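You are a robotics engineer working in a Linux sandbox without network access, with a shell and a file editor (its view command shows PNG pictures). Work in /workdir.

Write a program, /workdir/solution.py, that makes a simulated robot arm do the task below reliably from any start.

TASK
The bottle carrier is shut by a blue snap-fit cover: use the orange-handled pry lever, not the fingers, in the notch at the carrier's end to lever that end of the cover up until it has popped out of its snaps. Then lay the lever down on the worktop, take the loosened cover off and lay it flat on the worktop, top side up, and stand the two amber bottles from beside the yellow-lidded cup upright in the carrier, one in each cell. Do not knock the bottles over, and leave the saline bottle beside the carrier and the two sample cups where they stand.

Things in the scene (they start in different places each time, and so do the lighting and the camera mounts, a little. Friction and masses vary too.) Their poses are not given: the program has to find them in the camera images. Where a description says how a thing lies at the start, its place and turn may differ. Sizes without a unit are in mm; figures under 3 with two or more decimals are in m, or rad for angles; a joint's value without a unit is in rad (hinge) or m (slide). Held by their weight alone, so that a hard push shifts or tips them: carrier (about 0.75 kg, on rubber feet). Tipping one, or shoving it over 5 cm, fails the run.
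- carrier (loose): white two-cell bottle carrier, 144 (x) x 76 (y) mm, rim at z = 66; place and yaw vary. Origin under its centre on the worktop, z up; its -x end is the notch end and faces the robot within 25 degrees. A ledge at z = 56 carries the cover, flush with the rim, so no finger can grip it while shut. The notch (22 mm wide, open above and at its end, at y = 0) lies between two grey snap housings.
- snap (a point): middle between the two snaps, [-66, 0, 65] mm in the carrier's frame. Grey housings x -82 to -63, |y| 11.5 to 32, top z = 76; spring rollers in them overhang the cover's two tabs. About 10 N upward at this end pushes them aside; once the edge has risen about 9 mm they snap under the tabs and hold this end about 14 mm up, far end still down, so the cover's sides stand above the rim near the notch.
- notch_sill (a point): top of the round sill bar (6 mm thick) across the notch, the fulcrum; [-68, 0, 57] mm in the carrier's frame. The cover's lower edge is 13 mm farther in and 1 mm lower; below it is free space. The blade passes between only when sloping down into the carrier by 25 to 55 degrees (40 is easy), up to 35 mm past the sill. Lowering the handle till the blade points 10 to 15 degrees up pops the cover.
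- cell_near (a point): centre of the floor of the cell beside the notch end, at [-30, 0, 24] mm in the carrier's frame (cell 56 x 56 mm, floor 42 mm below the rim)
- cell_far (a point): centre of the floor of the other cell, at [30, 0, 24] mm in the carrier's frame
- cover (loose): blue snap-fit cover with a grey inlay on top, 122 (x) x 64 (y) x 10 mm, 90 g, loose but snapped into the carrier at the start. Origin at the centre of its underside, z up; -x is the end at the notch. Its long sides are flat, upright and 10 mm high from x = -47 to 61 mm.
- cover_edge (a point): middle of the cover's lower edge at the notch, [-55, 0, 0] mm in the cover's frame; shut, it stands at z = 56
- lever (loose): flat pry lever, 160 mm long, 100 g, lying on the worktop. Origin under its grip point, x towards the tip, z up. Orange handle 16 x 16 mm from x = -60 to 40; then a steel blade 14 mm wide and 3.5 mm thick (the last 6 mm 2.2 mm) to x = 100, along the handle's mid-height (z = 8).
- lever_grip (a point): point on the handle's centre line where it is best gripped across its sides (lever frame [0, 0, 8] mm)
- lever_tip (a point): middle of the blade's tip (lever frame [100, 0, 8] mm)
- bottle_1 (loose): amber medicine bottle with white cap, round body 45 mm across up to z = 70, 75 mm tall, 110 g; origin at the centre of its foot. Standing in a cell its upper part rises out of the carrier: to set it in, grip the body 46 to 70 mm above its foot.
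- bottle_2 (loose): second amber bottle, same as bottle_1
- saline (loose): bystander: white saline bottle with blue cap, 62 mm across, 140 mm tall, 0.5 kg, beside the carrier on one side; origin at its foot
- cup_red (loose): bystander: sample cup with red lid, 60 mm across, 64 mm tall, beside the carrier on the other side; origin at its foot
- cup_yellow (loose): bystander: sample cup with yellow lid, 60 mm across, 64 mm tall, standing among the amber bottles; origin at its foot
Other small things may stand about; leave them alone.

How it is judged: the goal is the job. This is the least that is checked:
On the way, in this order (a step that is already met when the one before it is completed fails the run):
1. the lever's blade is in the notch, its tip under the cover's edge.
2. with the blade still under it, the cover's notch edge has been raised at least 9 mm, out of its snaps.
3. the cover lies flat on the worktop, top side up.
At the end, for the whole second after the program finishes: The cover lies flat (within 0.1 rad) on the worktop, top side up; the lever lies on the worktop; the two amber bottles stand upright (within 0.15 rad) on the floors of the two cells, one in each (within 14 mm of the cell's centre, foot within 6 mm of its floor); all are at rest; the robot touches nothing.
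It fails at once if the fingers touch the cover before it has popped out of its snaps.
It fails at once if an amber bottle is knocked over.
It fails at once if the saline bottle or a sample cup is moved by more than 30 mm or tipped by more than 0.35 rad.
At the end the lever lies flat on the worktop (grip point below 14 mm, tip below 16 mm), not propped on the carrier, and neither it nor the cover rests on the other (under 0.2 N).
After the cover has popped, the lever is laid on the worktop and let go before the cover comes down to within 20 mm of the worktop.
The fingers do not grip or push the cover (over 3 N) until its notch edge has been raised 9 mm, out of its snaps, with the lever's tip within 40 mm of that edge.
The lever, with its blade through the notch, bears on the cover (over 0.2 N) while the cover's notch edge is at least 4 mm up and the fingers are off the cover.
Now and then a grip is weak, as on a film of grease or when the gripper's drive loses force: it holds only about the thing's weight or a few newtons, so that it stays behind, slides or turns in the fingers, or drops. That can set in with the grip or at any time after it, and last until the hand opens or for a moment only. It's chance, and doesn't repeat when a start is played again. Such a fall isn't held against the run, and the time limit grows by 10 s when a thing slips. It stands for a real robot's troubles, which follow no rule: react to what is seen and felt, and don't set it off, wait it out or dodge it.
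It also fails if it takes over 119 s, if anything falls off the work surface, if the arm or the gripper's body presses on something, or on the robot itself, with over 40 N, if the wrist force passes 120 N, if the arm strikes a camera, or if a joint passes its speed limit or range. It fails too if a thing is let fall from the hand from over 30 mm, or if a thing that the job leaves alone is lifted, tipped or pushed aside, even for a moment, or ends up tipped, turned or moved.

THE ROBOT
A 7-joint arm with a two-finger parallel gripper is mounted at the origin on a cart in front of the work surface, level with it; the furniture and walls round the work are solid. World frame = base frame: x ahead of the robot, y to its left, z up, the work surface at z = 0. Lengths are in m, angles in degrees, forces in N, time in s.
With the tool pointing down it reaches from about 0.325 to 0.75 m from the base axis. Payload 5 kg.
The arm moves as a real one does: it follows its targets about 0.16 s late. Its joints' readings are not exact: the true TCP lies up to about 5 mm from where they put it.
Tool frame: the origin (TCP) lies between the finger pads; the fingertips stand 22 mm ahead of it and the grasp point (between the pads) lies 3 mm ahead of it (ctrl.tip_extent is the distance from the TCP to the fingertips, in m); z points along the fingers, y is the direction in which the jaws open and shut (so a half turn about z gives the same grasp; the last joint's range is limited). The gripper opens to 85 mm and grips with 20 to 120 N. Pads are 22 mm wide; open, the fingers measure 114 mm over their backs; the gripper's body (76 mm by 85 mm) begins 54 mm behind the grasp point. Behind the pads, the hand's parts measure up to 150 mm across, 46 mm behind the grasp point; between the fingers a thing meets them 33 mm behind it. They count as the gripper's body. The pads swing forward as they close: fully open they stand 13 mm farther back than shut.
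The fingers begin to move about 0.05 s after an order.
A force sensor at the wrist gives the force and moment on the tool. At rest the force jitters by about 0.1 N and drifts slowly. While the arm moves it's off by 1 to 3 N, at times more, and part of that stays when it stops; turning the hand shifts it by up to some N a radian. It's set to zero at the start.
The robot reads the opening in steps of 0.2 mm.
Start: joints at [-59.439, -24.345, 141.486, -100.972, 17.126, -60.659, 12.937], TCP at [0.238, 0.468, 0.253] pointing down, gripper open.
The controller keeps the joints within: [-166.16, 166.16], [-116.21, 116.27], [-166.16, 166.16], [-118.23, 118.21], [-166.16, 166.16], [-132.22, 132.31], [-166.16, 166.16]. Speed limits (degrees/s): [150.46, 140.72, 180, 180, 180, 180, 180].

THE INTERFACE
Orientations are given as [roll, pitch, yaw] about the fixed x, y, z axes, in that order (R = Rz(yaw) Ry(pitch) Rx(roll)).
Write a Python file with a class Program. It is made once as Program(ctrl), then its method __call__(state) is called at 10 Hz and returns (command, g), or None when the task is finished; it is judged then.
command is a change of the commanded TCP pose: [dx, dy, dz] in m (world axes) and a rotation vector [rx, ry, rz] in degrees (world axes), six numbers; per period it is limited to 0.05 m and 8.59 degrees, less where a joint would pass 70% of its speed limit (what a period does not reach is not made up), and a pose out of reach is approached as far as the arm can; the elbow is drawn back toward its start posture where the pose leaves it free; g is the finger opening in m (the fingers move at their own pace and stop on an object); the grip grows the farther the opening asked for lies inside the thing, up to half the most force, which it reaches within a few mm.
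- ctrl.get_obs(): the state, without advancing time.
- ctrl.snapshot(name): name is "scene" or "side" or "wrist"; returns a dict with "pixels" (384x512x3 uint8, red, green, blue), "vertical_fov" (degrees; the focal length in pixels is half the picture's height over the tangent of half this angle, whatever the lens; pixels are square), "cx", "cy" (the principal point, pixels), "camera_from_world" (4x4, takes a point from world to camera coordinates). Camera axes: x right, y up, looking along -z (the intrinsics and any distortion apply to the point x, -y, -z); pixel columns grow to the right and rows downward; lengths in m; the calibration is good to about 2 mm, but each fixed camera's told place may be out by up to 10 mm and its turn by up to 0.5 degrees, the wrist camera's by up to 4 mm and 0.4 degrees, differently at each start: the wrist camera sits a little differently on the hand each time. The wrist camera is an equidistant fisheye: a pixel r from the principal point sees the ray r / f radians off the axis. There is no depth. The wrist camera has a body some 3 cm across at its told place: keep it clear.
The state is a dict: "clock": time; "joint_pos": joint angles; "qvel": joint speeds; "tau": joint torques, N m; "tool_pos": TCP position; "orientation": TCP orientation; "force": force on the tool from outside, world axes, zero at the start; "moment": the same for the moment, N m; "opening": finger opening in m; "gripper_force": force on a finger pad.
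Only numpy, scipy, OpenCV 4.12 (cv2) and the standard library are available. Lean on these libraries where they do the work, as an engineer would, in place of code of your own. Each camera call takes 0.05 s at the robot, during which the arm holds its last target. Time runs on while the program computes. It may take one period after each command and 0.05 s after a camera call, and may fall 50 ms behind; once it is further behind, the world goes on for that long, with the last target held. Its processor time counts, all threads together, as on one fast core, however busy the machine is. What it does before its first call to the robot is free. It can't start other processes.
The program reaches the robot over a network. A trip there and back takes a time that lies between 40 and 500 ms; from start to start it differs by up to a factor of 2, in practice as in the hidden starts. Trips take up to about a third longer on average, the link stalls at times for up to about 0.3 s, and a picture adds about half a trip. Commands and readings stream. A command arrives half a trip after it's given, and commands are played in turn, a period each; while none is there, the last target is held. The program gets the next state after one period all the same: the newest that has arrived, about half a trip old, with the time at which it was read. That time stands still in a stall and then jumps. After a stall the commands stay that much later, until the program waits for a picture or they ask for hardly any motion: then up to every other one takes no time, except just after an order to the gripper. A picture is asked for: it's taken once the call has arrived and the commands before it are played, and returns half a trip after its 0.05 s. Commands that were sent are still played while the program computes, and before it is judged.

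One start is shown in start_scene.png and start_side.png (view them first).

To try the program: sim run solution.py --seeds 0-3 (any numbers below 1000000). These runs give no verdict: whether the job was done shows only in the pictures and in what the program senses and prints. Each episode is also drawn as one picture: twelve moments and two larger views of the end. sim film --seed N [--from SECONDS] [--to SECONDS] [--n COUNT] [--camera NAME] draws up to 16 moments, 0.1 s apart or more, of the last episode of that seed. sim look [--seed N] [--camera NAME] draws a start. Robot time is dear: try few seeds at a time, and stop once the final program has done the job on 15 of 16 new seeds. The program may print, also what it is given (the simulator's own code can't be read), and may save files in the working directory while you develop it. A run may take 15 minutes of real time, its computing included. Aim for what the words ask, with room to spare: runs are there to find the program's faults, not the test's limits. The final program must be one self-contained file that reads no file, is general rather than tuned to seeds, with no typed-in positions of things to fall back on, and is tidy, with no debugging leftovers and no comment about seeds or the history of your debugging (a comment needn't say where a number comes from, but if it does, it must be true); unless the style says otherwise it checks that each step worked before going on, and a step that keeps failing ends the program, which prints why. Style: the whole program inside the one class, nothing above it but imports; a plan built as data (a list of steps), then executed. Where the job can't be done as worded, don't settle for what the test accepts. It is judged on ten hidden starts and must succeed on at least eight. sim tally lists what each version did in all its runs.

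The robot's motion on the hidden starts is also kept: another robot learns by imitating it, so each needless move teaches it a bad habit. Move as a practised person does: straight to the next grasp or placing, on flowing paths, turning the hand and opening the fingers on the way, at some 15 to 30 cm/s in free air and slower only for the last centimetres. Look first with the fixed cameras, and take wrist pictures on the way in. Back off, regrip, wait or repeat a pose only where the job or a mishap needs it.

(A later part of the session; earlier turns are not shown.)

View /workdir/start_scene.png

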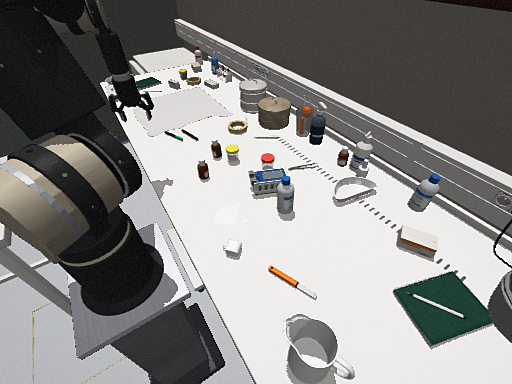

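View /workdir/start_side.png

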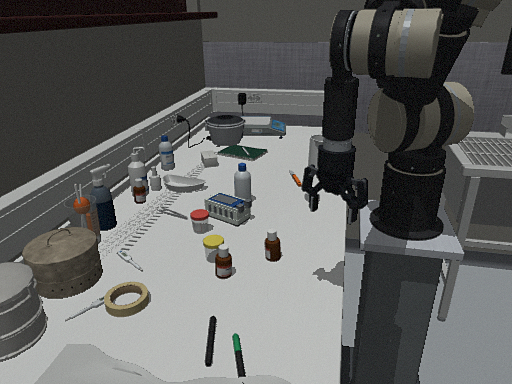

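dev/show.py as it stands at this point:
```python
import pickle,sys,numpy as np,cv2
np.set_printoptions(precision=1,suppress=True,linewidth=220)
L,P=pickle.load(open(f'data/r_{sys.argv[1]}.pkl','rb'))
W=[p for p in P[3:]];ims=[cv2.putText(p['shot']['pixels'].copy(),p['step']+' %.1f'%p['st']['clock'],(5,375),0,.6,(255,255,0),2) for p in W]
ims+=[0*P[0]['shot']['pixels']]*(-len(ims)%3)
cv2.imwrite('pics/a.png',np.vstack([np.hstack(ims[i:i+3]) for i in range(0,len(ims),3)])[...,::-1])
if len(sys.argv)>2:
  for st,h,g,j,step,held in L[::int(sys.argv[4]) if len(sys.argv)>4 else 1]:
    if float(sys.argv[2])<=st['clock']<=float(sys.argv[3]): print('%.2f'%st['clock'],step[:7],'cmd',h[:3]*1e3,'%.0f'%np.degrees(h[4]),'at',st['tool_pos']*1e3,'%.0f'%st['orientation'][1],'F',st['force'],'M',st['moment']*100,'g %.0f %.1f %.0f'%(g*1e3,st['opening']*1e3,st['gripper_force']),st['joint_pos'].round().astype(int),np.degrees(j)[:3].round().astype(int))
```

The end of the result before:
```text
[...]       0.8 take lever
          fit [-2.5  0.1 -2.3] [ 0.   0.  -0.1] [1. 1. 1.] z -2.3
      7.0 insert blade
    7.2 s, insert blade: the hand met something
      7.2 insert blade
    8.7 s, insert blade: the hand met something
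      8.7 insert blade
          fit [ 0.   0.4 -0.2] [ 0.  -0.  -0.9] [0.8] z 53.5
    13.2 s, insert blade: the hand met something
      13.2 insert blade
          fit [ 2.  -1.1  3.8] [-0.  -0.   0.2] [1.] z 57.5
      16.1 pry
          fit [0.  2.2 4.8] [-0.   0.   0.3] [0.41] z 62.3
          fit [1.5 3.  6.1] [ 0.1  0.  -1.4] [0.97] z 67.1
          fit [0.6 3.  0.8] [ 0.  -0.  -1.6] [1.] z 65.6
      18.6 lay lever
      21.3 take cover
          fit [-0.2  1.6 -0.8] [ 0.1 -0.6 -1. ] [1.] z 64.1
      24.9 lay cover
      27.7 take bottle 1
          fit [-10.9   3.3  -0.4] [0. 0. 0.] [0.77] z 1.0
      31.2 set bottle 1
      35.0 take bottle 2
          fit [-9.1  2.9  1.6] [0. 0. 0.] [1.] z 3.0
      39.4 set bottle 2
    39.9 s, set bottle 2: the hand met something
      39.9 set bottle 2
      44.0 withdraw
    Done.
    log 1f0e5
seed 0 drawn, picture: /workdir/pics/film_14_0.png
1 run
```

```bash
cd /workdir; python3 dev/show.py 1f0e5 0 5.5 4 | cut -c1-220;  python3 dev/show.py 1f0e5 5.5 19.5 | cut -c1-220 > /tmp/o; head -c 26000 /tmp/o
```

View /workdir/pics/a.png

View /workdir/pics/film_14_0.png

```text
0.00 take le cmd [239.  466.3 255.3] 0 at [237.6 468.1 253.3] 0 F [0. 0. 0.] M [-0.3 -0.2 -0.5] g 85 85.3 0 [ -59  -24  141 -101   17  -61   13] [-59 -24 141]
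1.39 take le cmd [276.8 417.5 306.6] 1 at [239.5 465.8 255.3] 0 F [-0.5  1.3 -1.1] M [ 3.5 -0.1 -1.5] g 45 76.1 0 [ -59  -24  141 -101   17  -61   13] [-57 -17 133]
1.77 take le cmd [327.7 339.9 366.9] 2 at [269.5 427.6 296.4] 1 F [-0.8  2.1 -1.2] M [ 2.  -0.1  0.5] g 45 45.0 0 [ -57  -18  135 -101   14  -67   20] [-46  -4 114]
2.18 take le cmd [363.  271.8 398.4] 3 at [323.6 350.  360.9] 1 F [-0.6 -0.6 -0.1] M [-6.6 -6.9 -0.2] g 45 45.0 0 [ -49   -6  118 -101    6  -78   34] [-46  -9  96]
2.59 take le cmd [402.4 170.3 414.2] 4 at [356.7 284.5 393. ] 3 F [-1.1 -0.7  0.2] M [ 0.4 -5.3  0.2] g 45 45.0 0 [-44  -8  98 -97   9 -84  33] [-55 -10  89]
2.99 take le cmd [428.8  64.8 396.7] 5 at [398.4 183.4 412.5] 4 F [ 0.6 -3.4  0.5] M [-1.6 -8.1 -0.7] g 45 45.0 0 [-56 -11  91 -95  13 -88  36] [-66  -7  87]
3.39 take le cmd [441.9 -35.5 352.3] 6 at [426.4  78.1 400.1] 5 F [-0.6 -2.1  0.7] M [-8.1 -7.6 -0.9] g 45 45.0 0 [-71 -11  91 -97  14 -87  43] [-76   1  89]
3.79 take le cmd [ 445.  -127.7  290.8] 7 at [440.9 -24.2 358.3] 6 F [ 0.9 -3.1  0.6] M [-10.3  -7.9  -1.3] g 45 45.0 0 [ -89   -6  102 -102   11  -80   55] [-80  12  87]
4.18 take le cmd [ 441.2 -212.2  218.9] 8 at [ 444.4 -115.5  299. ] 8 F [ 1.3 -4.5 -0.3] M [-16.   -4.6  -1.2] g 45 45.0 0 [ -90   15  104 -109   -7  -76   78] [-80  24  78]
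4.58 take le cmd [ 432.5 -290.3  140.4] 9 at [ 442.2 -200.4  229.7] 8 F [ 0.9 -2.5 -0.7] M [-16.2  -4.   -1.7] g 45 45.0 0 [ -86   26   91 -112  -19  -71   88] [-79  35  68]
4.99 take le cmd [ 427.  -327.8   99.8] 9 at [ 432.8 -279.7  149.1] 9 F [ 2.3 -2.3  0. ] M [-18.1  -0.4  -0.9] g 45 45.0 0 [ -85   37   79 -112  -31  -65   96] [-79  40  63]
5.53 take le cmd [ 428.2 -326.6   93.7] 9 at [ 427.3 -327.1  101.1] 9 F [-0.2 -2.7  0.3] M [-19.9   1.   -1.8] g 36 45.0 0 [ -85   43   73 -109  -37  -62  100] [-84  44  71]
5.63 take le cmd [ 430.  -324.8   84.7] 9 at [ 427.5 -328.6  102.1] 9 F [-0.6 -1.9 -0.2] M [-16.8   1.9  -2.2] g 36 45.0 0 [ -85   43   73 -109  -37  -62  100] [-83  45  70]
5.72 take le cmd [ 432.1 -322.4   73. ] 9 at [ 427.5 -328.9  101.8] 9 F [ 0.  -2.5 -0.2] M [-19.6   2.5  -1.7] g 36 45.0 0 [ -85   43   73 -109  -37  -62  100] [-82  46  69]
5.82 take le cmd [ 434.2 -320.1   61.1] 9 at [ 427.8 -328.8  100.1] 9 F [-0.1 -2.2 -0.1] M [-16.5   2.9  -1.1] g 36 39.1 0 [ -85   43   72 -109  -37  -62  100] [-81  47  67]
5.93 take le cmd [ 435.5 -318.3   51.2] 9 at [ 428.9 -328.4   95.4] 9 F [ 0.9 -2.   0.9] M [-19.7   1.6  -2.3] g 36 36.0 0 [ -85   44   72 -109  -38  -62  100] [-80  48  66]
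6.03 take le cmd [ 436.2 -316.9   43.2] 9 at [ 429.9 -326.9   88.2] 9 F [-0.3 -1.7  1.1] M [-19.1   2.4  -0.5] g 36 36.0 0 [ -84   45   71 -110  -39  -61  101] [-79  48  65]
6.13 take le cmd [ 436.4 -315.8   36.4] 9 at [ 431.6 -323.7   76.6] 9 F [-1.2 -2.6 -0.1] M [-19.8   2.7  -2.5] g 36 36.0 0 [ -83   46   71 -110  -40  -60  101] [-79  49  64]
6.22 take le cmd [ 436.6 -314.9   30.6] 9 at [ 433.3 -320.9   66.9] 9 F [-0.4 -4.3  0.3] M [-19.4   0.   -2.8] g 36 36.0 0 [ -83   47   70 -110  -41  -60  102] [-78  49  63]
6.33 take le cmd [ 436.6 -314.2   26.2] 9 at [ 435.1 -317.5   54.2] 9 F [-1.1 -2.8  0.6] M [-18.2   1.2  -1.6] g 36 36.0 0 [ -82   48   69 -110  -43  -59  103] [-78  50  63]
6.43 take le cmd [ 436.7 -313.8   24.1] 9 at [ 435.9 -315.9   45.6] 9 F [-0.9 -2.2 -0.9] M [-18.6   0.3  -3.1] g 36 36.0 0 [ -81   49   68 -110  -44  -58  103] [-77  50  62]
6.53 take le cmd [ 436.7 -313.7   23.4] 9 at [ 436.4 -315.6   39. ] 9 F [-1.1 -3.1 -0.2] M [-19.8   0.8  -1.4] g 36 36.0 0 [ -81   50   67 -111  -45  -57  104] [-77  50  62]
6.62 take le cmd [ 436.7 -313.7   23.4] 9 at [ 436.5 -315.5   34. ] 9 F [-0.7 -2.1 -0.1] M [-18.8   1.5  -2. ] g 8 36.0 0 [ -81   50   67 -111  -45  -57  104] [-77  50  62]
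6.73 take le cmd [ 436.7 -313.7   23.4] 9 at [ 436.5 -314.9   29. ] 9 F [-0.3 -2.5 -0.2] M [-17.8   2.8  -2.6] g 8 36.0 0 [ -80   51   67 -111  -46  -56  104] [-77  50  62]
6.82 take le cmd [ 436.7 -313.7   23.4] 9 at [ 436.6 -314.2   26.1] 9 F [-0.2 -2.3 -0.8] M [-18.9   3.2  -1.2] g 8 36.0 0 [ -80   51   66 -111  -46  -56  105] [-77  50  62]
6.93 take le cmd [ 436.7 -313.7   23.4] 9 at [ 436.7 -313.7   24.1] 9 F [ 1.3 -2.   1.8] M [-20.1 -40.1  -6.7] g 8 28.9 1 [ -80   51   66 -111  -46  -56  105] [-77  50  62]
7.03 insert  cmd [ 436.7 -313.7   24.9] 9 at [ 438.2 -314.1   24.3] 9 F [ 0.3 -0.9 73. ] M [211.8 -24.1   4.8] g 8 14.6 56 [ -80   51   66 -111  -47  -56  105] [-77  50  62]
7.10 insert  cmd [ 438.3 -314.1   24.5] 9 at [ 438.3 -314.1   24.5] 9 F [ 4.6  3.4 25.7] M [ 143.8 -103.3   -9.8] g 8 14.6 58 [ -80   51   66 -111  -47  -56  105] [-77  50  62]
7.23 insert  cmd [ 436.8 -313.3   26.9] 9 at [ 438.4 -314.1   24.5] 9 F [ 3.7  1.7 21.9] M [103.4 -84.5  -7.6] g 8 14.6 58 [ -80   51   66 -111  -47  -56  105] [-77  49  62]
7.33 insert  cmd [ 432.3 -310.7   34.1] 9 at [ 438.4 -314.2   24.5] 9 F [ 3.6  2.  21.1] M [108.6 -85.7  -7.9] g 8 14.6 57 [ -80   51   66 -111  -47  -56  105] [-78  48  62]
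7.42 insert  cmd [ 422.4 -305.    47.1] 10 at [ 438.4 -314.2   24.7] 9 F [3.1 2.3 9.7] M [ 84.7 -77.6  -6. ] g 8 14.6 58 [ -80   51   66 -111  -47  -56  105] [-80  46  64]
7.53 insert  cmd [ 407.7 -296.3   61.4] 11 at [ 438.3 -314.2   24.9] 9 F [ 1.8 -2.7  0.2] M [-34.3 -33.1  -7. ] g 8 14.6 59 [ -80   51   66 -111  -47  -56  105] [-82  44  66]
7.62 insert  cmd [ 388.8 -284.7   73.1] 13 at [ 437.5 -312.8   25.5] 9 F [ 0.2 -2.2 -2.1] M [-23.9  -2.   -1.6] g 8 14.3 58 [ -80   51   66 -111  -46  -56  104] [-84  42  68]
7.73 insert  cmd [ 368.1 -271.3   81.2] 15 at [ 433.7 -308.4   30.4] 10 F [-0.2 -1.  -1.8] M [-24.7  -0.4  -1.5] g 8 14.3 58 [ -81   50   67 -112  -45  -56  103] [-87  40  70]
7.81 insert  cmd [ 357.7 -263.7   84.4] 16 at [ 428.6 -304.7   37.5] 10 F [ 1.4 -1.3 -2.5] M [-26.   -3.2  -2.4] g 8 14.3 58 [ -82   50   68 -113  -44  -57  102] [-85  38  67]
7.93 insert  cmd [ 347.2 -256.1   87.6] 17 at [ 414.5 -297.3   54.1] 11 F [0.  0.7 0.3] M [-26.5  -2.3  -2.6] g 8 14.3 58 [ -84   47   70 -114  -40  -57   98] [-84  37  64]
8.03 insert  cmd [ 337.5 -247.7   90.9] 18 at [ 397.6 -289.    67. ] 12 F [ 0.4 -3.4 -1.8] M [-27.6  -5.2  -3.8] g 8 14.3 58 [ -86   45   72 -116  -36  -57   93] [-83  35  62]
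8.12 insert  cmd [ 327.8 -239.4   94.3] 19 at [ 379.2 -280.4   75.6] 14 F [-1.8 -1.4 -0.2] M [-24.    2.5  -0.6] g 8 14.3 58 [ -87   42   71 -117  -32  -57   87] [-81  34  60]
8.22 insert  cmd [ 311.3 -220.6  101.7] 22 at [ 362.8 -274.1   82.9] 15 F [-1.3 -1.6  0.1] M [-32.9   2.8   0.2] g 8 14.3 58 [ -86   39   68 -118  -28  -56   81] [-79  33  57]
8.33 insert  cmd [ 299.7 -199.6  109.8] 24 at [ 351.4 -265.1   88.5] 16 F [ 0.5 -4.5 -0. ] M [-32.  -4.  -2.] g 8 14.3 59 [ -85   37   65 -118  -24  -56   76] [-77  32  57]
8.42 insert  cmd [ 295.  -177.   118.5] 27 at [ 344.4 -257.3   91.3] 17 F [-0.3 -2.4 -0.6] M [-32.5  -4.9  -2.6] g 8 14.3 59 [ -83   36   63 -118  -21  -56   71] [-76  33  59]
8.53 insert  cmd [ 298.2 -154.1  127.1] 30 at [ 332.6 -245.3   94.6] 18 F [ 0.6 -1.2 -2.7] M [-37.6 -11.4  -4.2] g 8 14.3 59 [ -82   35   61 -118  -18  -57   66] [-74  34  62]
8.63 insert  cmd [ 318.5 -230.8   99.4] 20 at [ 318.5 -230.8   99.4] 20 F [ 0.6 -5.3 -3.7] M [-41.2  -8.   -0.5] g 8 14.3 59 [ -80   34   59 -118  -15  -58   60] [-74  34  62]
8.73 insert  cmd [ 318.6 -229.3   99.9] 20 at [ 306.4 -212.8  107.2] 23 F [ 1.6 -1.9 -0.3] M [-41.6  -9.2   1.1] g 8 14.3 59 [ -78   33   57 -118  -12  -61   55] [-78  33  55]
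8.83 insert  cmd [ 318.7 -227.9  100.4] 21 at [ 298.8 -191.4  116.1] 25 F [-1.  -1.4 -3.5] M [-41.5 -12.1   1.8] g 8 14.3 59 [ -76   32   58 -118  -11  -64   51] [-78  33  55]
8.93 insert  cmd [ 319.2 -219.1  103.3] 22 at [ 300.5 -174.3  122.7] 27 F [-2.8  2.1  0.4] M [ -8.2 -12.1  -4. ] g 8 14.3 59 [ -75   33   60 -117  -11  -67   49] [-77  33  57]
9.03 insert  cmd [ 320.7 -201.6  109.1] 23 at [ 310.  -183.8  117.9] 27 F [ 2.3 -3.4  1.7] M [-43.2 -36.6  -6.5] g 8 14.3 59 [ -75   34   59 -115  -12  -67   50] [-77  33  58]
9.12 insert  cmd [ 323.8 -178.4  116.9] 26 at [ 307.4 -193.2  111.5] 27 F [ 0.3 -2.9 -1.1] M [-51.3 -18.9   3. ] g 8 14.3 59 [ -75   35   58 -115  -13  -67   50] [-75  34  61]
9.21 insert  cmd [ 329.1 -152.9  125.9] 28 at [ 306.3 -195.5  109.1] 27 F [-0.4 -3.1 -2.6] M [-48.7 -21.8   1.7] g 8 14.3 59 [ -75   36   58 -114  -13  -67   50] [-73  35  63]
9.33 insert  cmd [ 337.4 -128.4  135.1] 31 at [ 308.2 -191.7  112.9] 27 F [ 1.  -3.  -2.7] M [-50.2 -22.6   2.4] g 8 14.3 59 [ -75   36   58 -114  -13  -68   50] [-70  37  66]
9.43 insert  cmd [ 349.2 -105.3  143.8] 34 at [ 310.8 -180.5  118.8] 28 F [ 0.4 -1.7  0.6] M [-48.3 -22.8   2.4] g 8 14.3 59 [ -74   36   59 -114  -12  -69   49] [-66  40  68]
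9.53 insert  cmd [364.4 -84.  151.3] 37 at [ 314.7 -160.   126.9] 30 F [ 1.  -1.9 -2.6] M [-44.1 -28.1   2.5] g 8 14.3 59 [ -72   36   61 -114  -12  -72   48] [-62  44  69]
9.63 insert  cmd [382.7 -64.4 157. ] 40 at [ 319.7 -137.1  135.2] 32 F [ 2.8 -3.2 -0.8] M [-42.9 -29.9   1.4] g 8 14.3 59 [ -70   37   63 -112  -11  -75   48] [-57  48  71]
9.73 insert  cmd [400.5 -48.  160.7] 42 at [ 327.3 -113.   144.1] 35 F [ 0.3 -1.9 -2.1] M [-43.3 -37.6   1.3] g 8 14.3 59 [ -67   39   65 -110  -11  -80   47] [-52  52  72]
9.82 insert  cmd [414.5 -36.2 163. ] 44 at [335.7 -92.9 151.7] 37 F [ 0.7 -1.  -3.1] M [-35.8 -41.    0.5] g 8 14.3 59 [ -64   41   67 -108  -11  -84   47] [-48  55  73]
9.93 insert  cmd [421.7 -30.5 164. ] 45 at [350.4 -69.  160.9] 40 F [-0.5  0.1 -3.5] M [-34.8 -47.2   1.9] g 8 14.3 59 [ -59   44   69 -103  -12  -90   48] [-46  57  73]
10.03 insert  cmd [424.2 -28.6 164.3] 45 at [368.5 -46.4 168.3] 43 F [ 1.4  2.6 -3.9] M [-28.3 -55.2  -0.2] g 8 14.3 59 [-54  49  71 -98 -14 -97  48] [-46  58  73]
10.13 insert  cmd [424.2 -28.6 164.3] 45 at [385.5 -26.8 172. ] 46 F [ 1.8  0.4 -4.8] M [-25.9 -62.6  -1. ] g 8 14.3 59 [ -50   53   73  -92  -15 -104   49] [-46  58  73]
10.57 insert  cmd [424.2 -28.6 164.3] 45 at [415.1   3.9 175.4] 50 F [ 0.3 -1.2 -1.3] M [-19.5 -69.9   2.8] g 8 14.3 59 [ -41   62   76  -79  -20 -116   49] [-46  58  73]
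10.68 insert  cmd [424.2 -28.6 164.3] 45 at [416.5   0.7 177.6] 50 F [ 1.1 -1.2 -0.8] M [-20.5 -68.3   3.4] g 8 14.3 59 [ -41   61   76  -79  -20 -117   49] [-46  58  73]
10.78 insert  cmd [424.2 -28.6 164.3] 45 at [416.8   0.1 178. ] 50 F [-0.  -1.2 -1.5] M [-19.9 -68.7   2.4] g 8 14.3 59 [ -41   61   76  -79  -20 -117   49] [-46  58  73]
10.88 insert  cmd [424.2 -28.6 164.3] 45 at [416.7   0.9 177.3] 50 F [ 0.2 -0.8 -1.2] M [-18.5 -67.3   1.4] g 8 14.3 59 [ -41   62   77  -79  -20 -117   49] [-46  58  73]
10.98 insert  cmd [424.2 -28.6 164.3] 45 at [416.4   2.  176.1] 50 F [ 0.7 -0.8 -2.2] M [-20.2 -70.    0.6] g 8 14.3 59 [ -41   62   77  -79  -20 -117   49] [-46  58  73]
11.08 insert  cmd [424.2 -28.6 164.3] 45 at [416.2   2.6 175.5] 50 F [ 0.4 -1.1 -2.6] M [-20.1 -69.5  -0. ] g 8 14.3 59 [ -41   62   77  -79  -20 -117   49] [-46  58  73]
11.18 insert  cmd [424.2 -28.6 164.3] 45 at [416.1   2.6 175.4] 50 F [ 0.2 -0.7 -2.4] M [-20.9 -71.3   2.1] g 8 14.3 59 [ -41   62   77  -79  -20 -117   49] [-46  58  73]
11.28 insert  cmd [415.8   1.8 174.9] 50 at [416.1   2.5 175.6] 50 F [-0.3 -0.9 -2.1] M [-20.6 -70.    2.7] g 8 14.3 59 [ -41   62   77  -79  -20 -117   49] [-41  62  77]
11.38 insert  cmd [414.6  -0.3 172.7] 50 at [416.2   2.4 175.8] 50 F [-0.1 -1.1 -2.4] M [-20.4 -68.8   2.2] g 8 14.3 59 [ -41   62   77  -79  -20 -117   50] [-41  62  77]
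11.47 insert  cmd [412.3  -4.5 168.2] 51 at [416.1   2.4 175.8] 50 F [ 0.1 -0.9 -2.7] M [-20.3 -68.8   2. ] g 8 14.3 59 [ -41   62   78  -79  -20 -117   50] [-42  62  76]
11.57 insert  cmd [409.2 -10.  162.4] 51 at [416.    2.4 175.6] 50 F [ 0.2 -0.7 -2.1] M [-19.5 -69.5   0.9] g 8 14.3 59 [ -41   62   78  -79  -20 -117   50] [-43  62  75]
11.67 insert  cmd [405.9 -15.2 156.1] 51 at [415.4   1.9 175.1] 51 F [ 0.  -1.3 -1.5] M [-20.8 -68.5   2.1] g 8 14.3 59 [ -41   62   78  -80  -20 -117   50] [-44  61  74]
11.78 insert  cmd [402.6 -18.6 150.6] 51 at [414.8   0.7 172.5] 50 F [ 1.2 -1.3 -1.5] M [-19.5 -71.4  -0.9] g 8 14.3 59 [ -42   62   78  -80  -20 -116   51] [-45  61  73]
11.87 insert  cmd [399.6 -19.6 146. ] 51 at [413.   -2.  169.3] 51 F [-1.  -0.9 -1.8] M [-19.8 -69.2  -1.9] g 8 14.3 59 [ -42   62   77  -81  -20 -115   51] [-46  61  72]
11.95 insert  cmd [396.6 -19.1 142. ] 51 at [410.8  -6.4 165.3] 51 F [ 2.5 -1.6 -2.6] M [-24.  -69.9   0.9] g 8 14.3 59 [ -43   62   77  -81  -20 -114   52] [-46  61  72]
12.08 insert  cmd [393.8 -18.  138.2] 51 at [406.9 -14.1 158.4] 51 F [ 1.1 -0.8 -2.2] M [-26.2 -66.2   0. ] g 8 14.3 59 [ -45   62   76  -82  -19 -113   54] [-46  61  72]
12.18 insert  cmd [391.8 -17.1 134.6] 51 at [403.8 -18.4 153.1] 51 F [ 0.8 -1.2 -1.7] M [-31.4 -66.7   3.6] g 8 14.3 59 [ -46   62   75  -83  -19 -111   55] [-46  62  72]
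12.25 insert  cmd [391.1 -16.8 131.3] 51 at [401.8 -19.9 149.9] 51 F [ 0.3 -0.1 -1.9] M [-29.3 -66.2   2.8] g 8 14.3 59 [ -46   62   75  -84  -19 -111   56] [-46  62  71]
12.38 insert  cmd [392.1 -17.3 128.3] 51 at [398.  -19.5 144.5] 51 F [ 0.1 -0.9 -2.5] M [-31.3 -65.    3.3] g 8 14.3 59 [ -47   62   75  -85  -19 -109   56] [-46  62  71]
12.47 insert  cmd [394.3 -18.1 125.6] 51 at [395.  -17.9 140.4] 51 F [-0.2 -0.4 -1.2] M [-28.4 -66.7   1.2] g 8 14.3 59 [ -47   63   75  -86  -19 -109   57] [-46  63  71]
12.57 insert  cmd [396.9 -19.2 122.9] 51 at [392.7 -17.  136.4] 51 F [ 0.4  0.1 -1.9] M [-28.8 -65.5   0.1] g 8 14.3 59 [ -47   63   75  -87  -19 -108   57] [-45  63  71]
12.68 insert  cmd [399.6 -20.3 120.3] 51 at [391.6 -16.9 132.7] 51 F [-0.1 -1.3 -2.2] M [-31.1 -65.9  -0.3] g 8 14.3 59 [ -48   63   75  -87  -20 -108   57] [-45  64  71]
12.78 insert  cmd [402.3 -21.4 117.7] 51 at [391.7 -17.4 129.6] 51 F [-0.3 -0.5 -1.6] M [-28.5 -64.9  -0.4] g 8 14.3 59 [ -48   63   75  -87  -20 -108   57] [-45  64  71]
12.87 insert  cmd [405.  -22.5 115. ] 51 at [393.2 -18.  127. ] 51 F [ 1.2 -1.5  1. ] M [-30.2 -67.1   1.7] g 8 14.3 59 [ -48   64   75  -87  -21 -108   57] [-45  65  71]
12.96 insert  cmd [407.4 -23.5 112.7] 51 at [395.4 -19.  124.5] 51 F [ 2.2 -2.1  2.7] M [-30.8 -63.1   3.4] g 8 14.3 59 [ -47   64   75  -86  -21 -108   57] [-45  65  71]
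13.08 insert  cmd [398.5 -19.9 121.1] 51 at [398.5 -19.9 121.1] 51 F [ 3.6 -1.7  4.4] M [-27.4 -59.1   0.9] g 8 14.3 59 [ -47   65   75  -85  -22 -108   57] [-45  65  71]
13.18 insert  cmd [398.6 -20.  123.6] 51 at [401.2 -20.7 118.6] 51 F [ 2.7 -1.6  4.8] M [-27.3 -53.7   1.8] g 8 14.3 59 [ -47   66   75  -85  -22 -109   57] [-45  63  71]
13.28 insert  cmd [398.9 -20.1 130.8] 51 at [404.  -21.5 116.1] 51 F [ 2.5 -2.4  3.7] M [-26.7 -54.    3.1] g 8 14.3 59 [ -47   66   75  -84  -23 -109   57] [-45  62  71]
13.37 insert  cmd [401.7 -21.2 142.5] 50 at [405.1 -21.4 114.4] 51 F [ 6.4 -4.6  5. ] M [ -74.2 -102.1   15.2] g 8 14.3 60 [ -47   66   75  -83  -23 -109   56] [-46  61  72]
13.48 insert  cmd [406.8 -23.3 153.9] 49 at [400.8 -19.1 116.2] 51 F [ 0.4 -0.3 -1.5] M [-34.2 -83.   -1.8] g 8 14.3 59 [ -47   66   75  -84  -22 -109   57] [-46  59  72]
13.57 insert  cmd [413.9 -26.2 160.2] 47 at [398.9 -19.5 121. ] 51 F [ 0.1 -1.3 -2.7] M [-30.2 -66.    3.5] g 8 14.3 59 [ -47   65   75  -85  -22 -109   57] [-46  58  73]
13.68 insert  cmd [418.5 -28.1 162.1] 46 at [399.9 -20.1 128.7] 51 F [-1.4  0.4 -7. ] M [-26.3 -58.9   0.5] g 8 14.3 59 [ -47   64   75  -85  -21 -109   57] [-46  58  73]
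13.77 insert  cmd [420.8 -29.  161.8] 45 at [401.1 -20.8 136.5] 50 F [-3.2 -0.1 -5.8] M [-28.1 -54.    1.7] g 8 14.3 58 [ -48   63   76  -85  -21 -109   57] [-46  57  73]
13.88 insert  cmd [420.2 -28.6 161.1] 46 at [405.2 -22.4 147.7] 49 F [-1.  -0.2 -1.9] M [-24.7 -61.6  -1.4] g 8 14.3 59 [ -48   62   76  -85  -20 -109   57] [-48  60  78]
14.33 insert  cmd [418.6 -27.4 159.2] 47 at [420.1 -28.8 161.3] 45 F [ 0.4 -1.  -1.7] M [-27.4 -61.1   1.5] g 8 14.3 59 [ -49   59   78  -85  -21 -109   57] [-48  60  77]
14.40 insert  cmd [415.8 -25.5 155.8] 49 at [419.9 -28.5 160.7] 45 F [ 0.7 -1.5 -2.1] M [-28.3 -60.8   0.3] g 8 14.3 59 [ -49   60   78  -85  -21 -109   57] [-47  62  77]
14.53 insert  cmd [412.5 -23.5 151.8] 50 at [420.1 -28.4 160.7] 45 F [ 0.7 -0.8 -1.7] M [-26.4 -62.2   0.8] g 8 14.3 59 [ -49   60   78  -85  -21 -109   57] [-47  63  76]
14.62 insert  cmd [409.3 -21.9 147.8] 51 at [420.  -29.2 161.2] 46 F [ 0.3 -1.6 -1.7] M [-30.2 -59.5   2.5] g 8 14.3 59 [ -49   60   78  -85  -21 -109   57] [-47  63  76]
14.72 insert  cmd [406.5 -20.7 144.1] 51 at [419.6 -28.9 160.6] 46 F [ 0.4 -1.9 -1.3] M [-29.5 -61.8   2.2] g 8 14.3 59 [ -48   60   78  -84  -21 -110   57] [-47  63  75]
14.83 insert  cmd [404.1 -19.7 140.6] 51 at [416.6 -26.3 156.7] 48 F [-0.5 -0.9 -2.4] M [-28.1 -64.7   1.8] g 8 14.3 59 [ -48   62   77  -83  -21 -111   58] [-47  64  75]
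14.93 insert  cmd [402.6 -19.1 137.2] 51 at [412.8 -22.9 151.2] 50 F [ 0.3 -1.2 -2.5] M [-28.7 -67.4   0.2] g 8 14.3 59 [ -47   63   77  -83  -21 -112   58] [-47  64  75]
15.03 insert  cmd [402.6 -19.1 134.2] 51 at [409.6 -20.6 146.7] 51 F [ 0.4 -1.1 -2.2] M [-28.6 -68.7  -0.3] g 8 14.3 59 [ -47   64   77  -83  -21 -112   58] [-47  64  75]
15.13 insert  cmd [404.  -19.7 131.5] 51 at [406.9 -19.8 144.2] 51 F [-0.9 -0.6 -2.1] M [-29.5 -66.8   1.3] g 8 14.3 59 [ -47   64   77  -83  -21 -112   58] [-46  64  75]
15.22 insert  cmd [406.3 -20.6 128.9] 51 at [405.1 -19.3 142.4] 51 F [ 0.4 -0.5 -1.5] M [-28.3 -65.2   1.3] g 8 14.3 59 [ -47   64   77  -84  -21 -111   58] [-46  65  74]
15.33 insert  cmd [408.9 -21.7 126.4] 51 at [403.8 -19.8 139.8] 51 F [-0.1 -0.7 -2.5] M [-28.9 -64.5   1.4] g 8 14.3 59 [ -47   64   77  -84  -21 -111   58] [-46  65  74]
15.43 insert  cmd [411.4 -22.7 123.8] 51 at [403.5 -20.3 136.9] 51 F [ 0.8 -1.  -2. ] M [-28.6 -66.7  -0.3] g 8 14.3 59 [ -47   64   76  -84  -21 -110   58] [-46  66  74]
15.53 insert  cmd [414.  -23.7 121.3] 51 at [403.7 -20.8 133.4] 51 F [-0.3 -1.5 -2.1] M [-31.2 -64.8   2.8] g 8 14.3 59 [ -47   65   76  -84  -21 -110   58] [-45  66  74]
15.63 insert  cmd [416.6 -24.8 118.8] 51 at [405.6 -20.8 129.8] 51 F [ 0.8 -1.  -2. ] M [-26.2 -64.1   0.4] g 8 14.3 59 [ -47   65   76  -84  -22 -110   58] [-45  67  74]
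15.71 insert  cmd [418.8 -25.7 116.6] 51 at [407.1 -21.2 127.6] 51 F [ 1.2 -0.7 -1.1] M [-29.2 -66.6   1.1] g 8 14.3 59 [ -47   66   76  -83  -22 -111   58] [-45  67  74]
15.83 insert  cmd [420.5 -26.4 114.9] 51 at [410.2 -21.9 124.4] 51 F [ 0.5 -0.5 -1.9] M [-30.1 -65.2   4. ] g 8 14.3 59 [ -47   66   76  -82  -23 -111   57] [-45  67  74]
15.93 insert  cmd [421.4 -26.8 114. ] 51 at [412.7 -22.9 122.3] 51 F [ 0.8 -0.4 -2.8] M [-27.5 -67.    0.8] g 8 14.3 59 [ -46   67   76  -82  -23 -111   57] [-45  67  74]
16.03 insert  cmd [421.7 -26.9 113.8] 51 at [415.4 -24.2 119.8] 51 F [ 0.6 -1.  -1.8] M [-27.7 -62.6   0.9] g 8 14.3 59 [ -46   67   76  -81  -24 -112   57] [-44  67  74]
16.13 pry cmd [421.2 -26.7 113.4] 50 at [417.7 -25.1 117.5] 51 F [ 0.2 -0.8 -2.4] M [-28.8 -63.7   1.1] g 8 14.3 59 [ -46   68   76  -80  -24 -112   57] [-45  67  73]
16.23 pry cmd [419.6 -26.  112.3] 49 at [419.3 -25.7 115.7] 51 F [ 0.7 -1.1 -2.1] M [-30.4 -66.5  -1.1] g 8 14.3 59 [ -46   68   76  -80  -24 -112   56] [-45  66  73]
16.33 pry cmd [416.7 -24.8 109.9] 45 at [420.4 -26.1 114.3] 51 F [ 0.2 -1.  -1.7] M [-29.2 -65.5   2.3] g 8 14.3 59 [ -46   68   76  -79  -25 -113   56] [-47  63  73]
16.40 pry cmd [412.9 -23.3 106.5] 41 at [420.8 -26.3 113.8] 51 F [-0.2 -1.2 -1.9] M [-30.6 -67.8   0.1] g 8 14.3 59 [ -45   68   76  -79  -25 -113   56] [-48  59  74]
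16.53 pry cmd [408.9 -21.7 102.4] 36 at [420.8 -25.2 112.5] 51 F [ 0.3 -0.5 -1.5] M [-29.8 -69.6  -0. ] g 8 14.3 59 [ -46   68   76  -80  -25 -112   56] [-50  55  74]
16.61 pry cmd [405.2 -20.2  97.9] 30 at [419.6 -24.5 111.5] 50 F [ 0.4 -0.5 -2.4] M [-27.1 -65.9  -1.9] g 8 14.3 59 [ -46   67   76  -81  -25 -111   56] [-51  50  75]
16.72 pry cmd [402.  -18.8  93.1] 25 at [418.5 -24.4 110.4] 48 F [ 0.6 -0.  -2.1] M [-30.5 -65.9   2.1] g 8 14.3 59 [ -47   66   76  -83  -25 -108   56] [-53  46  75]
16.82 pry cmd [400.5 -18.3  90.5] 22 at [415.4 -21.9 106.8] 45 F [ 1.5  0.1 -0.8] M [-28.2 -62.6   0.1] g 8 14.3 59 [ -48   64   76  -88  -25 -104   57] [-53  43  76]
16.93 pry cmd [399.1 -17.7  88. ] 19 at [411.8 -20.5 103.6] 40 F [ 1.8 -2.1 -2.4] M [-26.7 -56.8  -1. ] g 8 14.3 59 [-50  60  76 -95 -26 -97  58] [-46  37  64]
17.01 pry cmd [398.3 -17.4  86.2] 18 at [409.7 -20.4 101.6] 36 F [ 1.1 -2.4 -1.1] M [-24.6 -50.7   0.6] g 8 14.3 59 [ -51   57   77 -100  -27  -92   58] [-41  35  56]
17.10 pry cmd [397.5 -17.   84.4] 16 at [407.1 -20.4  98.8] 31 F [ 0.7  0.1 -3.1] M [ -7.3 -34.3  -1.4] g 8 14.3 59 [ -53   53   78 -106  -27  -85   60] [-36  33  49]
17.23 pry cmd [396.7 -16.7  82.6] 14 at [403.5 -21.2  95.5] 25 F [ 0.4 -1.9 -6.3] M [-22.1 -34.7   2.2] g 8 14.3 59 [ -54   48   78 -114  -28  -77   61] [-30  31  42]
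17.32 pry cmd [396.1 -16.4  80.8] 12 at [400.9 -20.1  90.8] 23 F [ 0.   0.6 -6.4] M [ -4.  -36.1  -3. ] g 8 14.3 59 [ -53   43   74 -117  -27  -70   59] [-25  31  35]
17.43 pry cmd [395.4 -16.2  78.9] 10 at [396.5 -23.   86.5] 20 F [ 0.9  0.4 -3. ] M [ 30.5 -49.4   5. ] g 8 14.3 59 [ -47   38   65 -118  -24  -64   54] [-20  30  29]
17.52 pry cmd [394.8 -15.9  77. ] 8 at [396.9 -22.   87.5] 18 F [ 0.6 -0.5 -7.8] M [-21.3 -17.5   0.4] g 8 14.3 59 [ -42   35   58 -118  -22  -60   51] [-15  30  23]
17.62 pry cmd [394.1 -15.6  74.5] 6 at [398.8 -18.8  87.7] 16 F [ 0.5  0.2 -6.3] M [-2.4  0.1 -4.3] g 8 14.3 59 [ -37   33   51 -118  -20  -56   48] [-8 30 15]
17.73 pry cmd [393.4 -15.4  71.9] 3 at [398.3 -17.4  84.9] 14 F [-0.5 -0.8 -6.5] M [-8.5  2.  -4. ] g 8 14.3 59 [ -31   31   42 -118  -17  -52   44] [-1 31  7]
17.80 pry cmd [393.  -15.2  70. ] 1 at [397.5 -17.1  82.9] 13 F [ 1.2 -1.6 -5.8] M [-10.   -7.   -2.5] g 8 14.3 59 [ -27   31   38 -118  -16  -49   43] [ 3 32  2]
17.93 pry cmd [392.6 -15.   68.1] -1 at [396.4 -16.3  79.7] 10 F [ 0.5 -0.8 -2.1] M [-11.9  -7.5  -2.1] g 8 14.3 59 [ -20   30   29 -118  -13  -45   39] [ 8 33 -3]
18.02 pry cmd [392.2 -14.9  66.1] -2 at [396.3 -15.8  77.8] 9 F [ 0.1 -0.6 -1.7] M [ -7.6 -17.6  -0.2] g 8 14.3 59 [ -16   30   24 -118  -11  -42   37] [12 35 -7]
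18.12 pry cmd [392.1 -14.8  65.4] -3 at [395.8 -15.7  75.7] 6 F [ 0.6 -1.2 -1.6] M [ -8.9 -13.2  -0.5] g 8 14.3 59 [  -9   30   16 -118   -8  -38   34] [14 35 -9]
18.23 lay lev cmd [391.3 -14.5  65.6] -3 at [395.  -14.5  73.8] 3 F [-0.1 -2.7 -2.1] M [-8.2 -4.5 -2.1] g 8 14.3 59 [  -2   31    8 -118   -5  -34   31] [14 35 -9]
18.82 lay lev cmd [389.  -13.6  65.9] -2 at [393.8 -13.9  66.1] -3 F [ 0.6  0.1 -1.5] M [ 0.6  6.6 -0.9] g 8 14.3 59 [  13   35   -8 -118    8  -25   22] [14 35 -9]
18.89 lay lev cmd [384.3 -11.7  66.6] -2 at [394.  -14.9  66.4] -3 F [ 1.3 -1.3 -1.4] M [-0.9  5.4 -1.7] g 8 14.3 59 [  13   35   -8 -118    8  -25   22] [13 35 -8]
19.02 lay lev cmd [378.1  -9.1  67.6] -0 at [393.9 -15.4  66.5] -3 F [ 1.6 -1.3 -1.6] M [ 5.8 -4.4  3. ] g 8 14.3 59 [  13   35   -8 -118    8  -25   22] [13 34 -8]
19.11 lay lev cmd [371.1  -6.3  68.7] 1 at [393.5 -15.   66.3] -3 F [ 1.2 -1.6 -1.4] M [-1.   1.3 -1.6] g 8 14.3 59 [  13   35   -8 -118    8  -25   22] [12 34 -7]
19.19 lay lev cmd [364.6  -3.6  70.7] 2 at [391.4 -14.5  66.1] -2 F [ 0.5 -0.5 -1.1] M [ 7.8 -6.8  4.5] g 8 14.3 59 [  13   35   -8 -118    8  -26   22] [12 33 -7]
19.32 lay lev cmd [359.3  -1.4  76.1] 3 at [385.8 -11.3  65.9] -1 F [ 0.9 -1.8 -1.8] M [-4.8 -1.2 -0.7] g 8 14.3 59 [  13   35   -8 -118    8  -27   21] [12 32 -6]
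19.43 lay lev cmd [355.8   0.2  86.5] 4 at [380.2  -8.8  66.6] -0 F [ 1.1 -0.8 -1.8] M [-4.3 -3.8 -1. ] g 8 14.3 59 [  13   34   -7 -118    8  -28   21] [11 31 -5]
```

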